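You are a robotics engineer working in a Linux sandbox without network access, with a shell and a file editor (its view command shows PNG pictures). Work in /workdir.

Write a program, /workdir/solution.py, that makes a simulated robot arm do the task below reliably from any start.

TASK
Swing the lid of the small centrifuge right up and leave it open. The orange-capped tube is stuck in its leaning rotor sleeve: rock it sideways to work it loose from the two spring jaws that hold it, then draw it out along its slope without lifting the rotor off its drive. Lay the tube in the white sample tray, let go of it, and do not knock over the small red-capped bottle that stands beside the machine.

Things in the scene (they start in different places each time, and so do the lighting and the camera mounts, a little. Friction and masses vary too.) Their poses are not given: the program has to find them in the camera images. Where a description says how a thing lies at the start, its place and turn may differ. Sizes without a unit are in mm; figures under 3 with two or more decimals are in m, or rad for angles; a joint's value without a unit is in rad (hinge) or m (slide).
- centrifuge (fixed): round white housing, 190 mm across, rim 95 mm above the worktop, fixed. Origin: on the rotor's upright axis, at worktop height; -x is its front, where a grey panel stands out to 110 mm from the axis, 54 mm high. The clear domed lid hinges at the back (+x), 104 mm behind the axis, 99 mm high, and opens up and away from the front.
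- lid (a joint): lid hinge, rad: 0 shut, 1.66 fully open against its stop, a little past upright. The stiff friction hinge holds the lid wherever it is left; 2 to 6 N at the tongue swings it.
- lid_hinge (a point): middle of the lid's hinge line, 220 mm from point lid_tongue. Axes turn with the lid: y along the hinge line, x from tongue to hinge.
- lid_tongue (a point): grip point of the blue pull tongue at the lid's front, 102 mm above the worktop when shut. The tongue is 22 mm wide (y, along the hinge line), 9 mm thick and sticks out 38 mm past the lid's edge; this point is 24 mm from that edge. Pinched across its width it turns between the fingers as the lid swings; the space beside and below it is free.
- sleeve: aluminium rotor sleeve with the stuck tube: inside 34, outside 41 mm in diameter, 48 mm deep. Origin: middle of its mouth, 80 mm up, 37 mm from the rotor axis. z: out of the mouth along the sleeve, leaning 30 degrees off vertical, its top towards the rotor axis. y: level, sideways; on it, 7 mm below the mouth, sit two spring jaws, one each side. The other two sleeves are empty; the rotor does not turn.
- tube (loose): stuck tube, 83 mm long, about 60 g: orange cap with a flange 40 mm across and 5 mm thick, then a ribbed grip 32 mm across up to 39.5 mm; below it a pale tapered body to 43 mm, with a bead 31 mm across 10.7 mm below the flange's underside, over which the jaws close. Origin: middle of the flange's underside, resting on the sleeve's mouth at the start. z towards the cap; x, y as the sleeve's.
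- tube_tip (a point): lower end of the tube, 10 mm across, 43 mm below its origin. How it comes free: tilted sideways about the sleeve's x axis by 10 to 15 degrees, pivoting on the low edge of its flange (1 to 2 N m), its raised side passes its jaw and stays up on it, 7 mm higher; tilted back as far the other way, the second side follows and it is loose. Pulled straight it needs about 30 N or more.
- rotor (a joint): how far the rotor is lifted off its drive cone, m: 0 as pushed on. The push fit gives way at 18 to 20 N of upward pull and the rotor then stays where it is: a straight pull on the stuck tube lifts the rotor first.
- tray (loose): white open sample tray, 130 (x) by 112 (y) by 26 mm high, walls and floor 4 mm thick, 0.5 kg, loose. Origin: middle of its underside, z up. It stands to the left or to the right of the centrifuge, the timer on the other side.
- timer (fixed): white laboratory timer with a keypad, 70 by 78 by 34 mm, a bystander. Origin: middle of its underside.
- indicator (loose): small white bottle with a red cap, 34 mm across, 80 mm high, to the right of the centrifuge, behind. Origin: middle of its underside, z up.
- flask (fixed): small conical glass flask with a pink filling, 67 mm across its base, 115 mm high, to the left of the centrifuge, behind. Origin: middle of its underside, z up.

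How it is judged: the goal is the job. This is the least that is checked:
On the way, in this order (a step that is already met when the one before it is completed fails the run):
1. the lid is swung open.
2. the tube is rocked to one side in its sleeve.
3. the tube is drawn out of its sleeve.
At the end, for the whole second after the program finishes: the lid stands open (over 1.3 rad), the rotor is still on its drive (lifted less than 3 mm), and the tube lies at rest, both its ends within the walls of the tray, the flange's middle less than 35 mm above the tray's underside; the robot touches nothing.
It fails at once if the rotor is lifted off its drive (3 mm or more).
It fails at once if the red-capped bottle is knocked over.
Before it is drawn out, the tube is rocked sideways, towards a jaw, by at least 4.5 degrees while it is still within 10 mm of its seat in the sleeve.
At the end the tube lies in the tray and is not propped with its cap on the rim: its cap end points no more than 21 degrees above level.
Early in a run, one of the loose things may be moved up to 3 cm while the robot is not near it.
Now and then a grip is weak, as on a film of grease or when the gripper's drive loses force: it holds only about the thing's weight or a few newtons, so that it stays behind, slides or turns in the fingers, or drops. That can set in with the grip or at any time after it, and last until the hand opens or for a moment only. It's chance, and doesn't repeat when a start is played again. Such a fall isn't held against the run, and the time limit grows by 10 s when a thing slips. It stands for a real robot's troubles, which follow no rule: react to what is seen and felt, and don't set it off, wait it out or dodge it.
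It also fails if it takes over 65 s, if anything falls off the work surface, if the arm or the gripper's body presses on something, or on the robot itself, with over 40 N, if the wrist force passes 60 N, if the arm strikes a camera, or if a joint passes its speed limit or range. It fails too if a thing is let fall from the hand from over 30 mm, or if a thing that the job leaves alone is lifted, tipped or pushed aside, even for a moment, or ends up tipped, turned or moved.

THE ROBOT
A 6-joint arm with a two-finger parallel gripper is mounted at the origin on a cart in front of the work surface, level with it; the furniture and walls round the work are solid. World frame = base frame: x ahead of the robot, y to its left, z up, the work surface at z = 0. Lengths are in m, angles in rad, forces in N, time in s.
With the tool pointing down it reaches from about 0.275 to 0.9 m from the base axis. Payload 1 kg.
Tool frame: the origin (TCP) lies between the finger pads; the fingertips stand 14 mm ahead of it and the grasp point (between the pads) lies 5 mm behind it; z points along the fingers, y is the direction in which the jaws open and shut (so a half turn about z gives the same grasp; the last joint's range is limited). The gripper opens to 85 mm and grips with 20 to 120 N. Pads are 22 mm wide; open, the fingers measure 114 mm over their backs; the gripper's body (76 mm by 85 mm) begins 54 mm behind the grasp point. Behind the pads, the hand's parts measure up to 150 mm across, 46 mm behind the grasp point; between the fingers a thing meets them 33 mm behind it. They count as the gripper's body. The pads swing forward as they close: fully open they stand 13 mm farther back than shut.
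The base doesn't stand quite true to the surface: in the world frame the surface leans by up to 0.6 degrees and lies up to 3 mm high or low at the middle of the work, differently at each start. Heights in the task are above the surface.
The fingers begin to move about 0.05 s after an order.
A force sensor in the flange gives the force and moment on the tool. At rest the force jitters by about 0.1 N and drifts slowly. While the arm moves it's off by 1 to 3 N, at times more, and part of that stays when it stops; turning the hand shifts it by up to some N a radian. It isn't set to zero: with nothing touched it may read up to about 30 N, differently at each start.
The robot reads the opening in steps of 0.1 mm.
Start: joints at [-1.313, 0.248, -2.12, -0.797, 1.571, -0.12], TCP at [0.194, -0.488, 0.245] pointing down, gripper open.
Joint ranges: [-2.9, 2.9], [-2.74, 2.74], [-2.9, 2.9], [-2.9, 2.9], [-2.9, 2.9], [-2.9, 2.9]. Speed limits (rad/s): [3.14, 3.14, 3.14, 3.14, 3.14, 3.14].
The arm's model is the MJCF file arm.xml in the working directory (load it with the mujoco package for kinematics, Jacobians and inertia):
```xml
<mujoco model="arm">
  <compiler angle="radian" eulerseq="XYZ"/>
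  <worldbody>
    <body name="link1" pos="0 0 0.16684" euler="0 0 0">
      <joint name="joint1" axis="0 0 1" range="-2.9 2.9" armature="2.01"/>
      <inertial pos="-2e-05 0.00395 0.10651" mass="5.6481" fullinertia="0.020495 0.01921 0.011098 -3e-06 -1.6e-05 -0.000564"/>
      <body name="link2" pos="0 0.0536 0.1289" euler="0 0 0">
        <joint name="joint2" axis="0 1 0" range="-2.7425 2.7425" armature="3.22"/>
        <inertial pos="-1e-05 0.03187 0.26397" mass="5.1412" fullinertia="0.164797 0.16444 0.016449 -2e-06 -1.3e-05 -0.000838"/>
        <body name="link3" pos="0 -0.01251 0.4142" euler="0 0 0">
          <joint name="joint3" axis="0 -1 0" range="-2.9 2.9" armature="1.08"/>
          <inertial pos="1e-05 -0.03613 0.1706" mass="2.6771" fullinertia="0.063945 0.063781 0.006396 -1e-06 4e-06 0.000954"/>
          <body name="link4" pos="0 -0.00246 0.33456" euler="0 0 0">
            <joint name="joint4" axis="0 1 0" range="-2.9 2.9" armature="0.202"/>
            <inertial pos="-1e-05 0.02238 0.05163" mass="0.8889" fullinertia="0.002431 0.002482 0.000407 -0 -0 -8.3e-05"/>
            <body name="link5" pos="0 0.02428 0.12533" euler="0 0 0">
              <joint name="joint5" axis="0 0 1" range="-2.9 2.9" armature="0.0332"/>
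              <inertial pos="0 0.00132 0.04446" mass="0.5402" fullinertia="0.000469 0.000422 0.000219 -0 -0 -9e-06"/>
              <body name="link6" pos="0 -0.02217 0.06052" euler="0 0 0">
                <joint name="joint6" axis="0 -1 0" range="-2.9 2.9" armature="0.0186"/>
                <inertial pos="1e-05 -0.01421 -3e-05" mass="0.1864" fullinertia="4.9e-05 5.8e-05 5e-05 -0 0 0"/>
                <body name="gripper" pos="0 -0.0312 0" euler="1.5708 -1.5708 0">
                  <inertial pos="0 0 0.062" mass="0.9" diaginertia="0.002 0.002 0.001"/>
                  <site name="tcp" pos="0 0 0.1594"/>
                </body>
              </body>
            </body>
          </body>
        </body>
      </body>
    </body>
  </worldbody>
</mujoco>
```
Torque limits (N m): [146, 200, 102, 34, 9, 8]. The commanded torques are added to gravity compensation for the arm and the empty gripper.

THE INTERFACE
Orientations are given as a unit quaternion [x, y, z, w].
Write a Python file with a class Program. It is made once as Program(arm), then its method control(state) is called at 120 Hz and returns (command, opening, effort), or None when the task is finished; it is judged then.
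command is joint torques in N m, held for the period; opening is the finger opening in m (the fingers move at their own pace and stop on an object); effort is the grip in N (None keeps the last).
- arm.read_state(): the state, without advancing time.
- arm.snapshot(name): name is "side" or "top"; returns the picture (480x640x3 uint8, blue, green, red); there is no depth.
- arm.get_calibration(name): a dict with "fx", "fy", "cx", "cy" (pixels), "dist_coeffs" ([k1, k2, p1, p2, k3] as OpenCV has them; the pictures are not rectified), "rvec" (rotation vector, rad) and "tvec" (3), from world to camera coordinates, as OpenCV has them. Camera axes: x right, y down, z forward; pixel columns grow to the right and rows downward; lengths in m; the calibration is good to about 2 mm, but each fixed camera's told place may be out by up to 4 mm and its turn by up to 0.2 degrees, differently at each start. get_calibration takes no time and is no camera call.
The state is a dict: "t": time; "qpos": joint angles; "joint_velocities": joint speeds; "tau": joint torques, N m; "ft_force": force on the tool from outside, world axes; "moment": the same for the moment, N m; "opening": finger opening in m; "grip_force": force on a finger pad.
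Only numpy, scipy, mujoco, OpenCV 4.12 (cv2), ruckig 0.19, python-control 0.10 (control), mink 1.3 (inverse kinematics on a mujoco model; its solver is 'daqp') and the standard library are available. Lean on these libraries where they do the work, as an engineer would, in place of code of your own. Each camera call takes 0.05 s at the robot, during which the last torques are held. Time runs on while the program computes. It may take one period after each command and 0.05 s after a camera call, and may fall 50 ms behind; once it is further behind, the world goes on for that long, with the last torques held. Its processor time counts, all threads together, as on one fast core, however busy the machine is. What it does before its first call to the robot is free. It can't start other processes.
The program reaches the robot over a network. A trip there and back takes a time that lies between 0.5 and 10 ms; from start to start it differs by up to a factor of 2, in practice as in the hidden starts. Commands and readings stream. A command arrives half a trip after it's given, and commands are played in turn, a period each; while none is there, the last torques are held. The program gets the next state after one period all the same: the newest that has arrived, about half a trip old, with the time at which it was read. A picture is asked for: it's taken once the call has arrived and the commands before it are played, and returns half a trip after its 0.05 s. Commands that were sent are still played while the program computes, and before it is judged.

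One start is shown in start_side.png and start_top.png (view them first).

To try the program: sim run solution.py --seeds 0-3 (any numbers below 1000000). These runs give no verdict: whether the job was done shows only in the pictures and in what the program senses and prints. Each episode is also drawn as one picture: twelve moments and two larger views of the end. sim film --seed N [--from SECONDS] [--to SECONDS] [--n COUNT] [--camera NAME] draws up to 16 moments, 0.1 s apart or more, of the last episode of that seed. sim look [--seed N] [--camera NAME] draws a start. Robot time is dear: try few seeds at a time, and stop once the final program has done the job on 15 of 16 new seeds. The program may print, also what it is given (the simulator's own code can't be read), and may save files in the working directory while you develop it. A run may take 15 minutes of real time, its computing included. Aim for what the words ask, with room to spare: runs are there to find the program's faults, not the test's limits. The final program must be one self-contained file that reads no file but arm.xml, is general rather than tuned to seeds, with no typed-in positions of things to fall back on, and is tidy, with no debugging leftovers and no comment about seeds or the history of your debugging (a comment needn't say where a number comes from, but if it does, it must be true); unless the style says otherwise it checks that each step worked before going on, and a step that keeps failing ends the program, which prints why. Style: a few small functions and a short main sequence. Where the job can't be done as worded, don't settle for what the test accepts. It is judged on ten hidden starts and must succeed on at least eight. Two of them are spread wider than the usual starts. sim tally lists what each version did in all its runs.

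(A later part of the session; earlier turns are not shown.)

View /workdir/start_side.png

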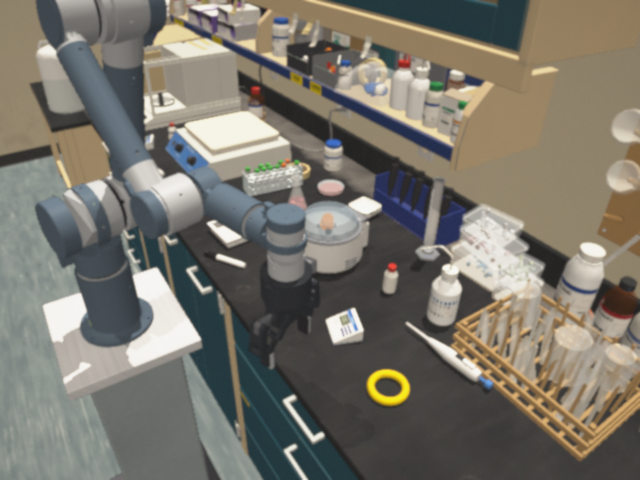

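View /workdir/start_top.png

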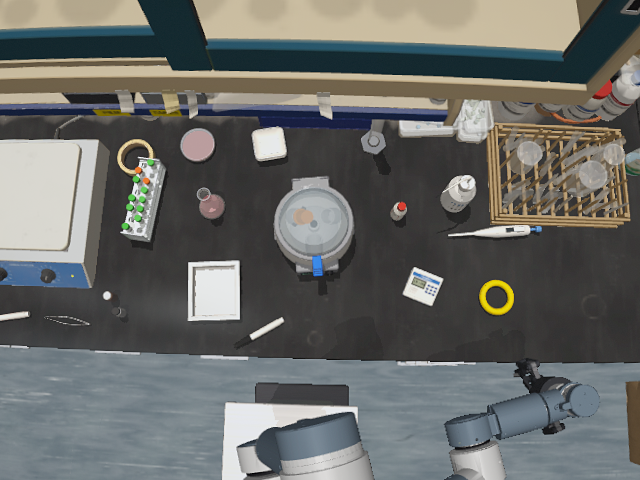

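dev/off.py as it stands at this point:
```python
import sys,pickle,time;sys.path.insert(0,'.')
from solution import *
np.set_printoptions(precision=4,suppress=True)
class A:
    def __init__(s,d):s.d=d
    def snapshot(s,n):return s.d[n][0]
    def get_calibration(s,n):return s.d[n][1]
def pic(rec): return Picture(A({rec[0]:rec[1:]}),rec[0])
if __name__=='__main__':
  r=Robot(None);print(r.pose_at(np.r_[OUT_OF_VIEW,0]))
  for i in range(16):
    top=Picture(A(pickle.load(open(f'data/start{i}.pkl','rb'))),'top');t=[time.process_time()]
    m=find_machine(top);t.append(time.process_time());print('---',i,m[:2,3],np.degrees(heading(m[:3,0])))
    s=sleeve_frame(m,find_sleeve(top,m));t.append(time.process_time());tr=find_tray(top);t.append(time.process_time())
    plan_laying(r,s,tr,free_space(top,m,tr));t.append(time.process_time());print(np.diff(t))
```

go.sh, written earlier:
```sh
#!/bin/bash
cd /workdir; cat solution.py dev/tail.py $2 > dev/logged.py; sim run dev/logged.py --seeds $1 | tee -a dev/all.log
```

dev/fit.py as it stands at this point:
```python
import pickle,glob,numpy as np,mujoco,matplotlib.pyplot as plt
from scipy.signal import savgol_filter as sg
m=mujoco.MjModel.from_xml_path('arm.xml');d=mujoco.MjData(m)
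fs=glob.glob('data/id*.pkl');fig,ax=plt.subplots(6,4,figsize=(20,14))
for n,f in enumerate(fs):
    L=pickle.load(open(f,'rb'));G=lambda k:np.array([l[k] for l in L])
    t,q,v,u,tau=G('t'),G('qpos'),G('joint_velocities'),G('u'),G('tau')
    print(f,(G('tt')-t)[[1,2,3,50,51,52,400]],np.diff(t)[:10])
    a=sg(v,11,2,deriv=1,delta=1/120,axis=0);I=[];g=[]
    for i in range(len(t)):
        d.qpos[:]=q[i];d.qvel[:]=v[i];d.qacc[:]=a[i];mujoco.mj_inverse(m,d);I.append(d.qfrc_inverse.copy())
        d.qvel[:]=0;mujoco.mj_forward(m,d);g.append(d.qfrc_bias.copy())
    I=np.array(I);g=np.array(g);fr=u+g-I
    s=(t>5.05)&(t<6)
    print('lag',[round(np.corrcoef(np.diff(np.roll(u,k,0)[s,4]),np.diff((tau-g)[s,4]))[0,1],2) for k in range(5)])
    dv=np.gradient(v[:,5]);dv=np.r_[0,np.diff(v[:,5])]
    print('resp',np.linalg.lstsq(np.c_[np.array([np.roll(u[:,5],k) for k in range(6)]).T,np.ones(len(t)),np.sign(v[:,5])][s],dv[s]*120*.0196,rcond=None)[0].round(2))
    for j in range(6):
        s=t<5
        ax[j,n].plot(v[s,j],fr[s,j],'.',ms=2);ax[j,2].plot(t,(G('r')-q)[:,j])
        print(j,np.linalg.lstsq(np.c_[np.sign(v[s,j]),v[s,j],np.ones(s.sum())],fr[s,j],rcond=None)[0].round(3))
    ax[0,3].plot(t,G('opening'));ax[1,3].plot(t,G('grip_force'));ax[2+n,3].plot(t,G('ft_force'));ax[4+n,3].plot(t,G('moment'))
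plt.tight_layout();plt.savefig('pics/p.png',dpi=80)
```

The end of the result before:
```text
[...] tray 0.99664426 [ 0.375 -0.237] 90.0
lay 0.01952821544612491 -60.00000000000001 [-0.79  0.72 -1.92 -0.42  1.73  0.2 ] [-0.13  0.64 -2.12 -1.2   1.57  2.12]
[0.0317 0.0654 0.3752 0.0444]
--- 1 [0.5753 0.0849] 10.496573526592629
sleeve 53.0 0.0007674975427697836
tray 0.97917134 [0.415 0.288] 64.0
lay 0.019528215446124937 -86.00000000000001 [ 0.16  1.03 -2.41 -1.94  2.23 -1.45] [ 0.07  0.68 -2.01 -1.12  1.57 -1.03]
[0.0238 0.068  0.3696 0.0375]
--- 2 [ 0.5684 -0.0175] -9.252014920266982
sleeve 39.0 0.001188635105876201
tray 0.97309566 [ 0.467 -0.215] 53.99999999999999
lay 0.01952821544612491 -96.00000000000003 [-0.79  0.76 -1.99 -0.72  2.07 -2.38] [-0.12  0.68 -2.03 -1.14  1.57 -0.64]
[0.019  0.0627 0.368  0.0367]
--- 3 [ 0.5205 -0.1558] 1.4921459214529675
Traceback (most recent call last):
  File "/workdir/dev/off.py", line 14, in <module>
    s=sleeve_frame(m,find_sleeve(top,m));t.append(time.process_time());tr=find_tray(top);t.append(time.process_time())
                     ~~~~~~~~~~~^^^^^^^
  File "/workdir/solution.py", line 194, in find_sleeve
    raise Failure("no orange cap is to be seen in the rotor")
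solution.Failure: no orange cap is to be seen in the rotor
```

```bash
cd /workdir; dev/go.sh 0
```

```text
seed 0: ran (34.92 s, 0.15 s of it while the program computed)
  peaks (forces smoothed over 0.04 s; joint_speed as a share of its limit): {'wrist_N': 24.44, 'joint_speed': 0.76}
  printed:
    KEY 465854
    tongue True [-0.0002 -0.0008 -0.    ] 0.021463 4.6917
    lid 1.54 [ 0.0016 -0.0019  0.0004] [ 0.7239 -0.076  -0.6999] 0.021463 7.5667
    lid 1.675 [ 0.0003 -0.0016  0.0012] [-14.1939   2.2773   0.0652] 0.021463 8.8333
    sleeve 63.0 0.00031497038869943893
    tray 0.97810507 [ 0.377 -0.253] 90.0
    lay 0.01952821544612491 -60.00000000000002 [-0.81  0.73 -1.88 -0.39  1.71  0.19] [-0.13  0.64 -2.13 -1.2   1.57  2.1 ]
    cap True [-0.0007  0.0031  0.0262] 0.029717999999999998 16.55
    rock [-0.0002 -0.0051  0.0296] 18.075
    rock [-0.0012  0.0069  0.0344] 20.825
    rock [-0.003  -0.0017  0.0389] 22.35
    draw True 0.029717999999999998 24.6583
    laid [ 0.0005 -0.0004 -0.0014] 29.5333
seed 0 drawn, picture: /workdir/pics/film_23_0.png
1 run
```

```bash
cd /workdir; cat > dev/plot.py <<'E'
import sys,pickle;sys.path.insert(0,'dev')
from off import *
import matplotlib.pyplot as plt
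L,P=pickle.load(open(f'data/run{sys.argv[1]}.pkl','rb'));r=Robot(None)
t0,t1=map(float,sys.argv[2:4]);L=L[(L[:,0]>t0)&(L[:,0]<t1)];t=L[:,0]
T=np.array([r.pose_at(q) for q in L[:,1:7]]);G=np.array([r.pose_at(q) for q in L[:,7:13]])
F=L[:,13:16]-L[:,19:22];M=L[:,16:19];B=np.eye(3)
if len(sys.argv)>4: B=(turn(Z,np.radians(float(sys.argv[4])))@turn(Y,-SLEEVE_LEAN))[:3,:3]
Mg=np.cross(0.062*T[:,:3,2],[0,0,-8.83]);M=M-Mg;M=M-M[:10].mean(0)
Mt=M-np.cross(0.1594*T[:,:3,2],F)
fig,ax=plt.subplots(6,1,figsize=(18,15),sharex=True)
ax[0].plot(t,F@B);ax[0].set_title('F');ax[1].plot(t,Mt@B);ax[1].set_title('M tcp')
ax[2].plot(t,(T[:,:3,3]-T[0,:3,3])@B*1e3);ax[2].set_title('p')
ax[3].plot(t,np.degrees(Rotation.from_matrix(T[:,:3,:3]@T[0,:3,:3].T).as_rotvec()@B));ax[3].set_title('rot')
ax[4].plot(t,(T-G)[:,:3,3]@B*1e3);ax[4].set_title('err');ax[5].plot(t,L[:,22]*1e3,t,L[:,23])
for a in ax:a.grid()
plt.tight_layout();plt.savefig('pics/p.png',dpi=85)
E
python dev/plot.py 465854 15 25 52
```

View /workdir/pics/film_23_0.png

View /workdir/pics/p.png

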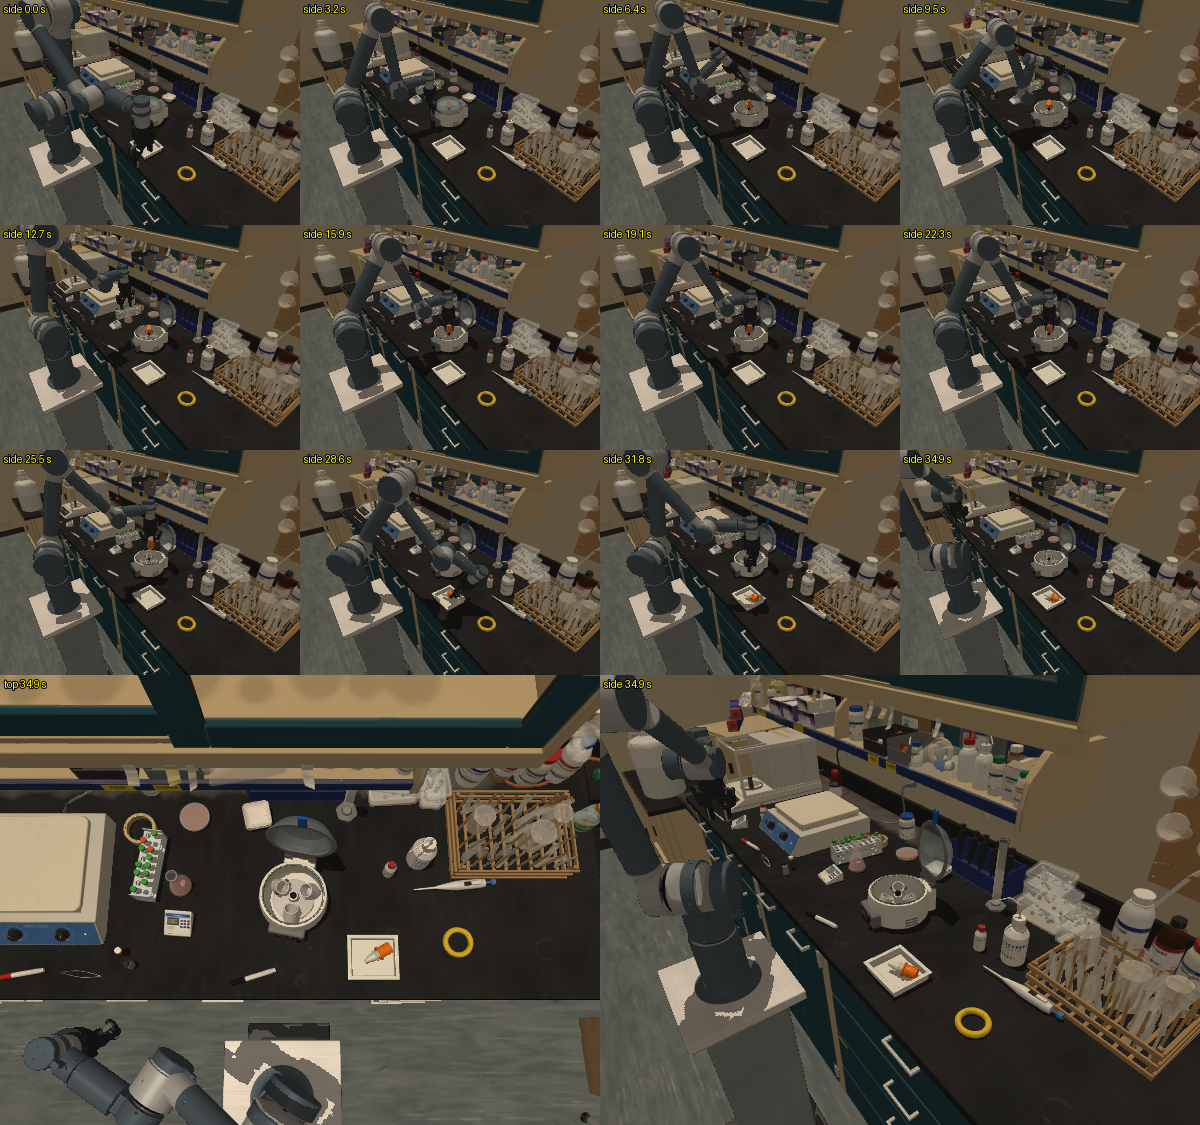

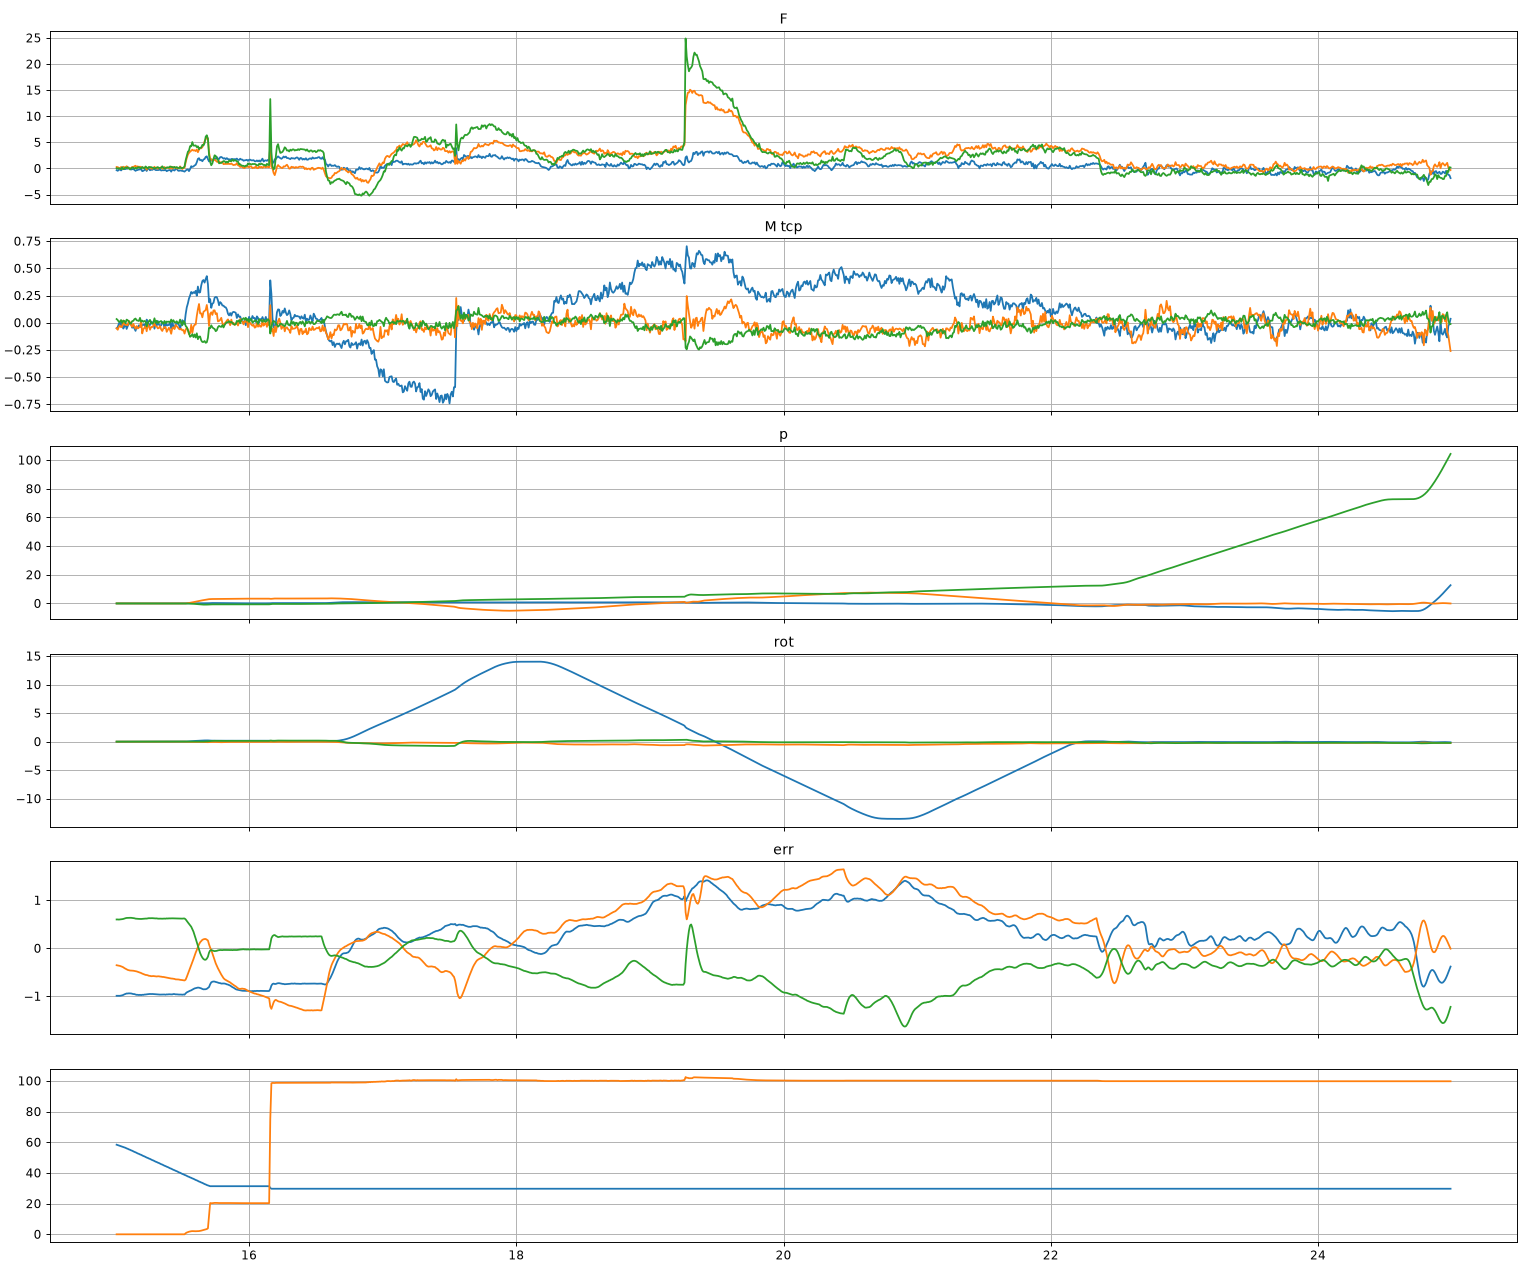

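```bash
cd /workdir; dev/go.sh 1-6; cat > dev/show.py <<'E'
import sys,pickle;sys.path.insert(0,'dev')
from off import *
rows=[]
for k in sys.argv[1:]:
    L,P=pickle.load(open(f'data/run{k}.pkl','rb'))
    rows.append(np.hstack([cv2.resize(P[-2][1][80:380,170:470],None,fx=3,fy=3,interpolation=cv2.INTER_CUBIC),cv2.resize(P[-1][1][100:400,160:460],None,fx=3,fy=3,interpolation=cv2.INTER_CUBIC)]))
cv2.imwrite('pics/z.png',np.vstack(rows))
E
python dev/show.py 465854 583031
```

View /workdir/pics/z.png

```text
seed 1: ran (34.45 s, 0.28 s of it while the program computed)
  peaks (forces smoothed over 0.04 s; joint_speed as a share of its limit): {'wrist_N': 23.47, 'joint_speed': 0.76}
  printed:
    KEY 583031
    tongue True [ 0.0008 -0.0045 -0.    ] 0.021463 4.7917
    lid 1.54 [ 0.0012 -0.0054  0.0008] [-6.3411 -1.2357 -1.054 ] 0.021463 7.6667
    lid 1.678 [ 0.0008 -0.0056  0.0012] [-13.7579  -2.3706   0.334 ] 0.021463 8.9583
    sleeve 53.0 0.0009319806733179863
    tray 0.9808903 [0.438 0.278] 64.0
    lay 0.019528215446124902 93.99999999999999 [ 0.68  0.8  -1.92 -0.73  1.04  2.3 ] [ 0.07  0.68 -2.01 -1.12  1.57 -1.04]
    cap True [ 0.0001 -0.0015  0.0273] 0.029337 16.6
    rock [ 0.0005 -0.0105  0.031 ] 18.125
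    rock [0.0002 0.0049 0.0329] 20.875
    rock [-0.0001 -0.0034  0.0355] 22.4
    draw True 0.029337 24.7
    laid [ 0.0004 -0.0002 -0.    ] 29.9667
seed 2: ran (34.38 s, 0.27 s of it while the program computed)
  peaks (forces smoothed over 0.04 s; joint_speed as a share of its limit): {'wrist_N': 24.21, 'joint_speed': 0.76}
  printed:
    KEY 474282
    tongue True [-0.0002 -0.0015 -0.    ] 0.021463 4.7083
    lid 1.54 [-0.0001 -0.0029  0.0017] [-3.3964  0.5156 -0.7757] 0.021463 7.5833
    lid 1.674 [-0.001  -0.0027  0.0026] [-12.056    1.6212   1.439 ] 0.021463 8.8417
    sleeve 42.0 0.0008382573064635409
    tray 0.9728088 [ 0.482 -0.205] 53.99999999999999
    lay 0.01952821544612491 -96.00000000000003 [-0.77  0.77 -1.97 -0.73  2.08 -2.35] [-0.12  0.68 -2.03 -1.14  1.57 -0.69]
    cap True [-0.0004  0.0028  0.0262] 0.029464 16.5833
    rock [ 0.0002 -0.0059  0.0295] 18.1083
    rock [0.0001 0.0086 0.0321] 20.8583
    rock [0.0003 0.0014 0.0342] 22.3833
    draw True 0.029464 24.6917
    laid [ 0.0003  0.0002 -0.0009] 29.2583
seed 3: ran (35.85 s, 0.34 s of it while the program computed)
  peaks (forces smoothed over 0.04 s; joint_speed as a share of its limit): {'wrist_N': 17.92, 'joint_speed': 0.76}
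  printed:
    KEY 684420
    tongue True [-0.0001  0.0024  0.    ] 0.021336 4.4667
    lid 1.54 [-0.0029  0.0032  0.0055] [-1.4928  0.2789 -0.2055] 0.021336 7.3417
    lid 1.684 [-0.0039  0.0034  0.0067] [-13.4562   0.2746   0.9446] 0.021336 8.6833
    sleeve 46.0 0.00011857673267297825
    tray 0.94637054 [0.485 0.237] 11.999999999999998
    lay 0.012742121656590742 141.99999999999997 [ 0.62  1.08 -2.23 -1.96  0.94  1.21] [-0.36  0.64 -2.14 -1.21  1.57 -1.19]
    cap True [-0.     -0.0004  0.0265] 0.031877 16.6667
    rock [-0.0026 -0.0024  0.0245] 18.1917
    rock [-0.0125 -0.0002  0.0341] 20.9417
    rock [-0.0277 -0.0087  0.0408] 22.4667
    draw True 0.0 24.775
    laid [-0.0001 -0.0007 -0.0151] 30.875
seed 4: ran (34.75 s, 0.32 s of it while the program computed)
  peaks (forces smoothed over 0.04 s; joint_speed as a share of its limit): {'wrist_N': 24.23, 'joint_speed': 0.76}
  printed:
    KEY 328290
    tongue True [0.     0.0002 0.    ] 0.021463 4.6667
    lid 1.54 [0.0018 0.0009 0.0004] [-3.6752  0.4438 -1.0502] 0.021463 7.5417
    lid 1.679 [0.001  0.0011 0.0009] [-12.5953   2.1373   0.5507] 0.021463 8.8417
    sleeve 46.0 0.000729039187989801
    tray 0.9757055 [0.372 0.293] 134.0
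    lay 0.019528215446124958 164.0 [ 0.83  1.24 -2.43 -2.44  0.99  1.01] [-0.16  0.66 -2.06 -1.16  1.57 -0.79]
    cap True [ 0.0012 -0.0029  0.027 ] 0.029591 16.6667
    rock [ 0.0017 -0.012   0.0304] 18.1917
    rock [0.0015 0.0025 0.0339] 20.9417
    rock [ 0.0011 -0.0046  0.0359] 22.4667
    draw True 0.029591 24.775
    laid [ 0.0004 -0.0002  0.0001] 29.9333
seed 5: ran (35.05 s, 0.27 s of it while the program computed)
  peaks (forces smoothed over 0.04 s; joint_speed as a share of its limit): {'wrist_N': 25.48, 'joint_speed': 0.76}
  printed:
    KEY 450349
    tongue True [0.0001 0.0009 0.    ] 0.021463 4.8
    lid 1.54 [ 0.0002 -0.0014  0.0017] [-5.0567  0.5197 -0.9646] 0.021463 7.675
    lid 1.679 [-0.0007 -0.0013  0.0023] [-13.3316   0.7437   0.5906] 0.021463 8.975
    sleeve 42.0 0.001125339944862683
    tray 0.97632694 [ 0.399 -0.2  ] 44.0
    lay 0.019528215446124958 73.99999999999999 [-0.25  0.97 -2.43 -1.82  0.91  1.6 ] [ 0.02  0.7  -1.97 -1.1   1.57 -0.63]
    cap True [ 0.0001 -0.0007  0.0268] 0.029464 16.5917
    rock [ 0.0006 -0.01    0.03  ] 18.1167
    rock [0.0006 0.0057 0.0324] 20.8667
    rock [ 0.0008 -0.0008  0.0337] 22.3917
    draw True 0.029464 24.7
    laid [-0.0001 -0.0006 -0.0039] 29.8417
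seed 6: ran (34.24 s, 0.3 s of it while the program computed)
  peaks (forces smoothed over 0.04 s; joint_speed as a share of its limit): {'wrist_N': 24.63, 'joint_speed': 0.76}
  printed:
    KEY 982425
    tongue True [0.0001 0.0011 0.    ] 0.021463 4.5917
    lid 1.54 [0.0021 0.0006 0.0005] [ 0.0302  0.0594 -0.9765] 0.021463 7.4667
    lid 1.681 [0.001  0.0006 0.0013] [-14.0558   1.2574   0.6589] 0.021463 8.7833
    sleeve 51.0 0.0002579777148003825
    tray 0.9744235 [ 0.438 -0.323] 146.0
    lay 0.018732808980553517 -54.0 [-0.79  0.87 -1.53 -0.17  1.66  0.12] [-0.22  0.64 -2.13 -1.2   1.57  2.08]
    cap True [0.0003 0.0009 0.0264] 0.029591 16.6833
    rock [ 0.0009 -0.0076  0.0298] 18.2083
    rock [0.     0.0054 0.0341] 20.9583
    rock [-0.0019 -0.0034  0.039 ] 22.4833
    draw True 0.029591 24.7917
    laid [ 0.0026 -0.0024  0.0182] 28.7833
seed 1 drawn, picture: /workdir/pics/film_29_1.png
seed 2 drawn, picture: /workdir/pics/film_29_2.png
seed 3 drawn, picture: /workdir/pics/film_29_3.png
seed 4 drawn, picture: /workdir/pics/film_29_4.png
seed 5 drawn, picture: /workdir/pics/film_29_5.png
seed 6 drawn, picture: /workdir/pics/film_29_6.png
6 run
```

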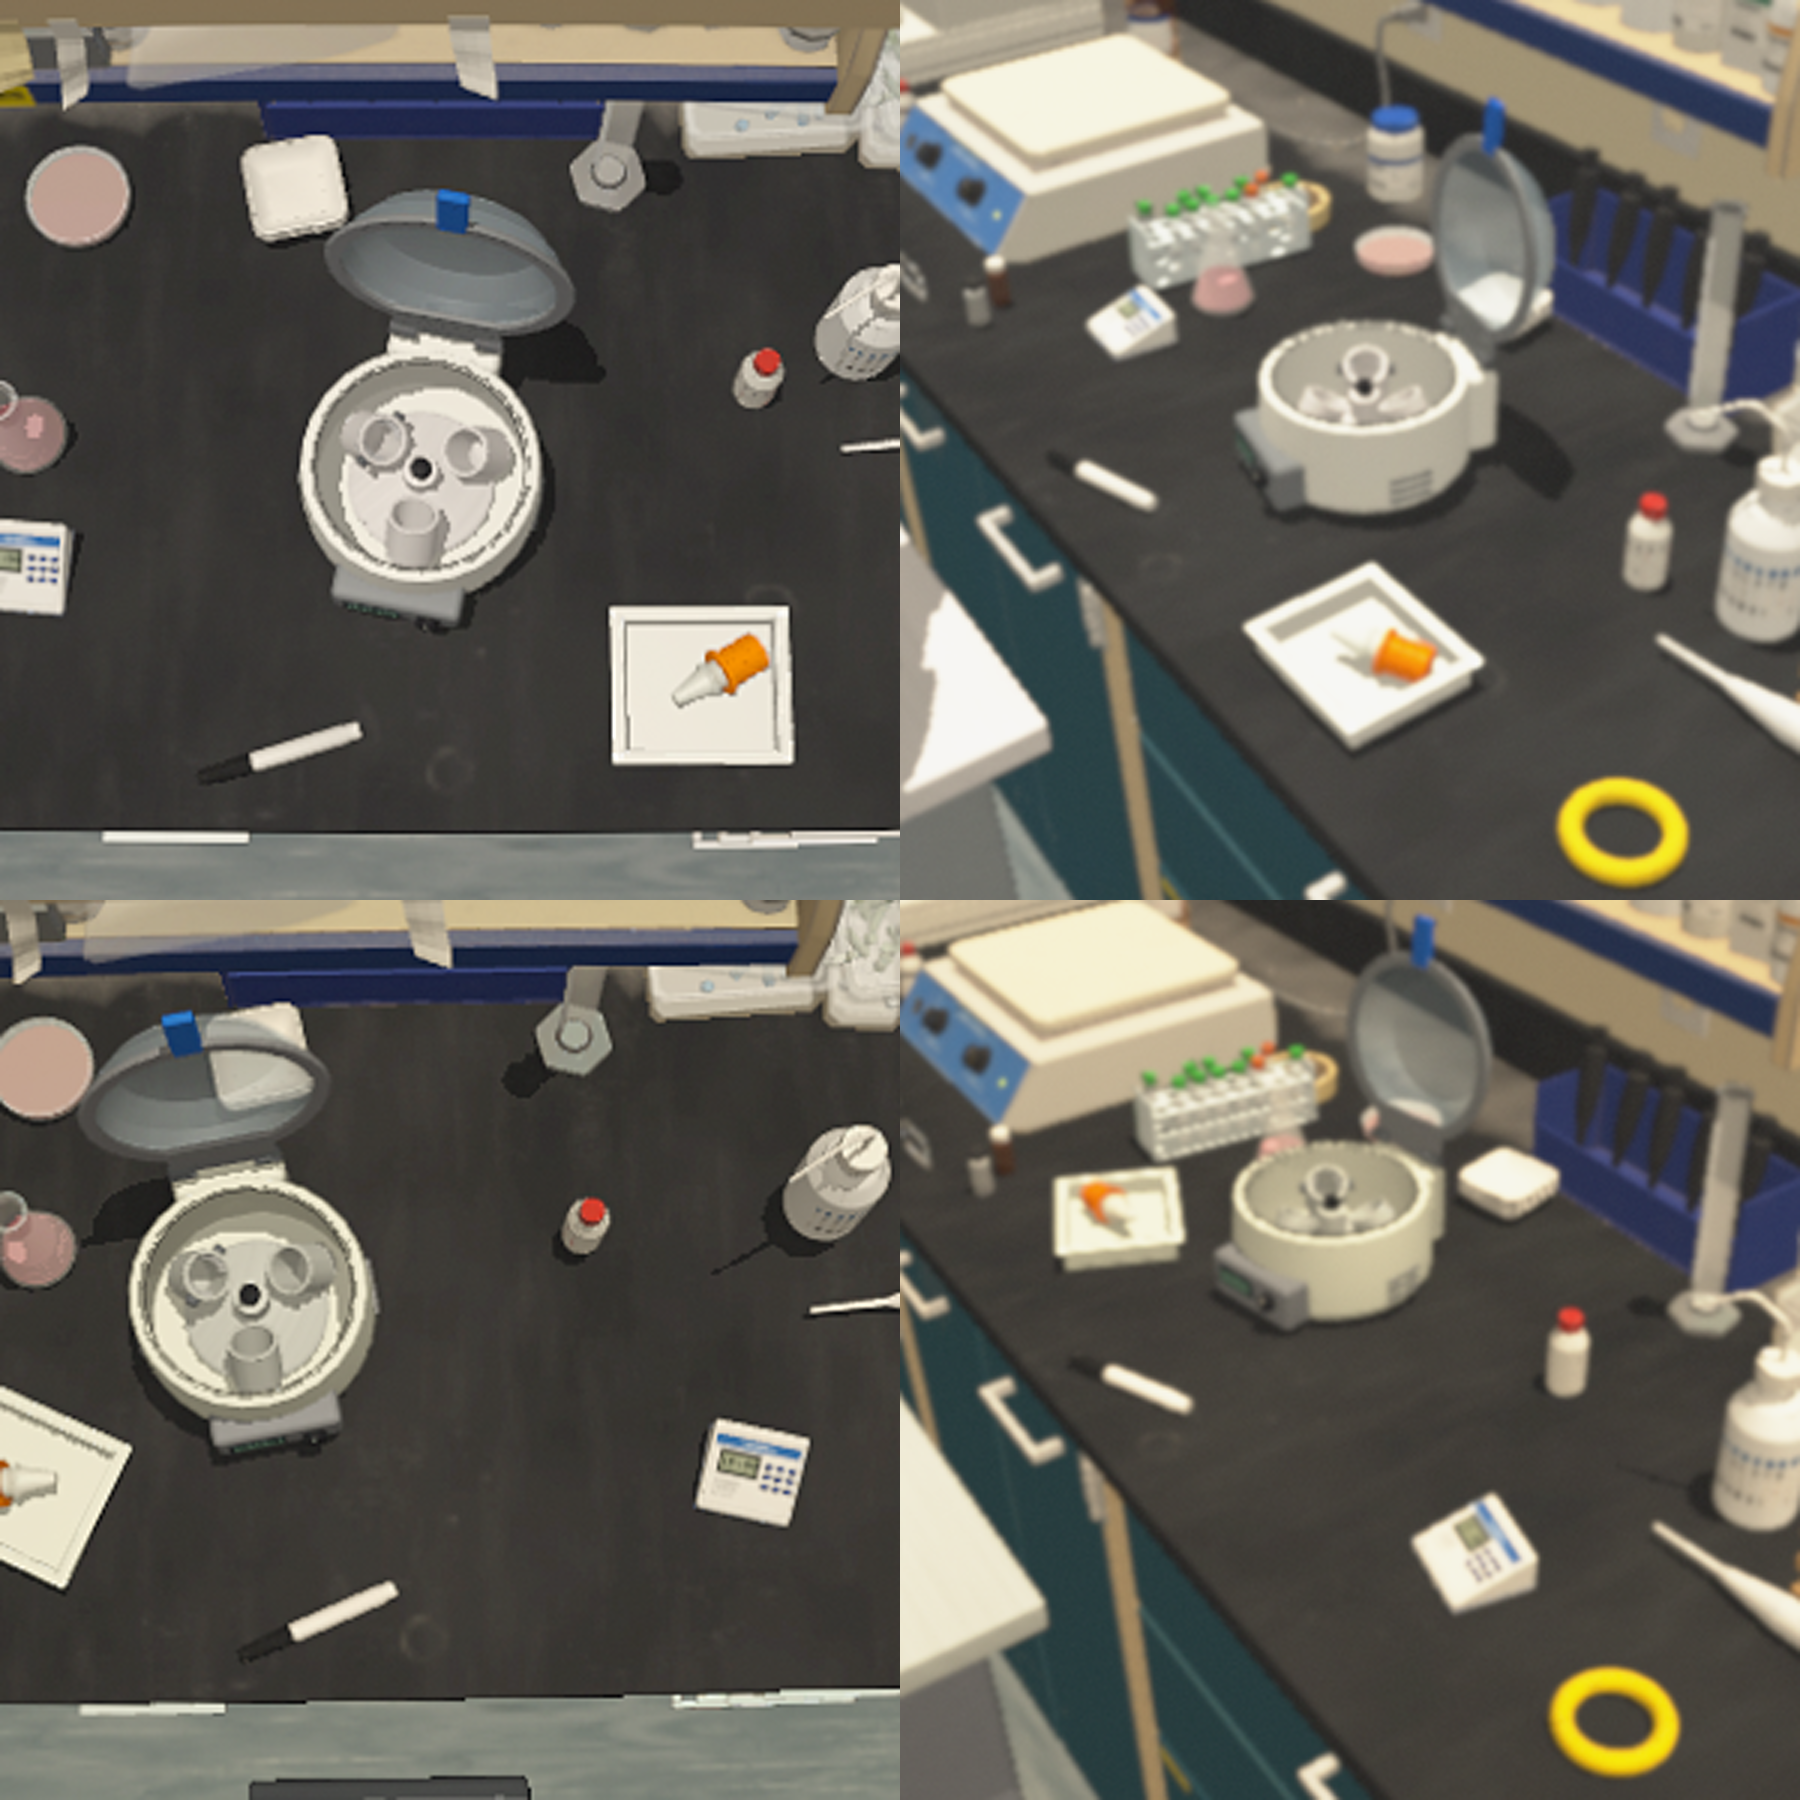

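```bash
cd /workdir; python dev/plot.py 684420 15 25 47.5; cp pics/p.png pics/p3.png; python dev/plot.py 982425 22 31; python dev/show.py 684420 982425
```

View /workdir/pics/p3.png

View /workdir/pics/p.png

View /workdir/pics/z.png

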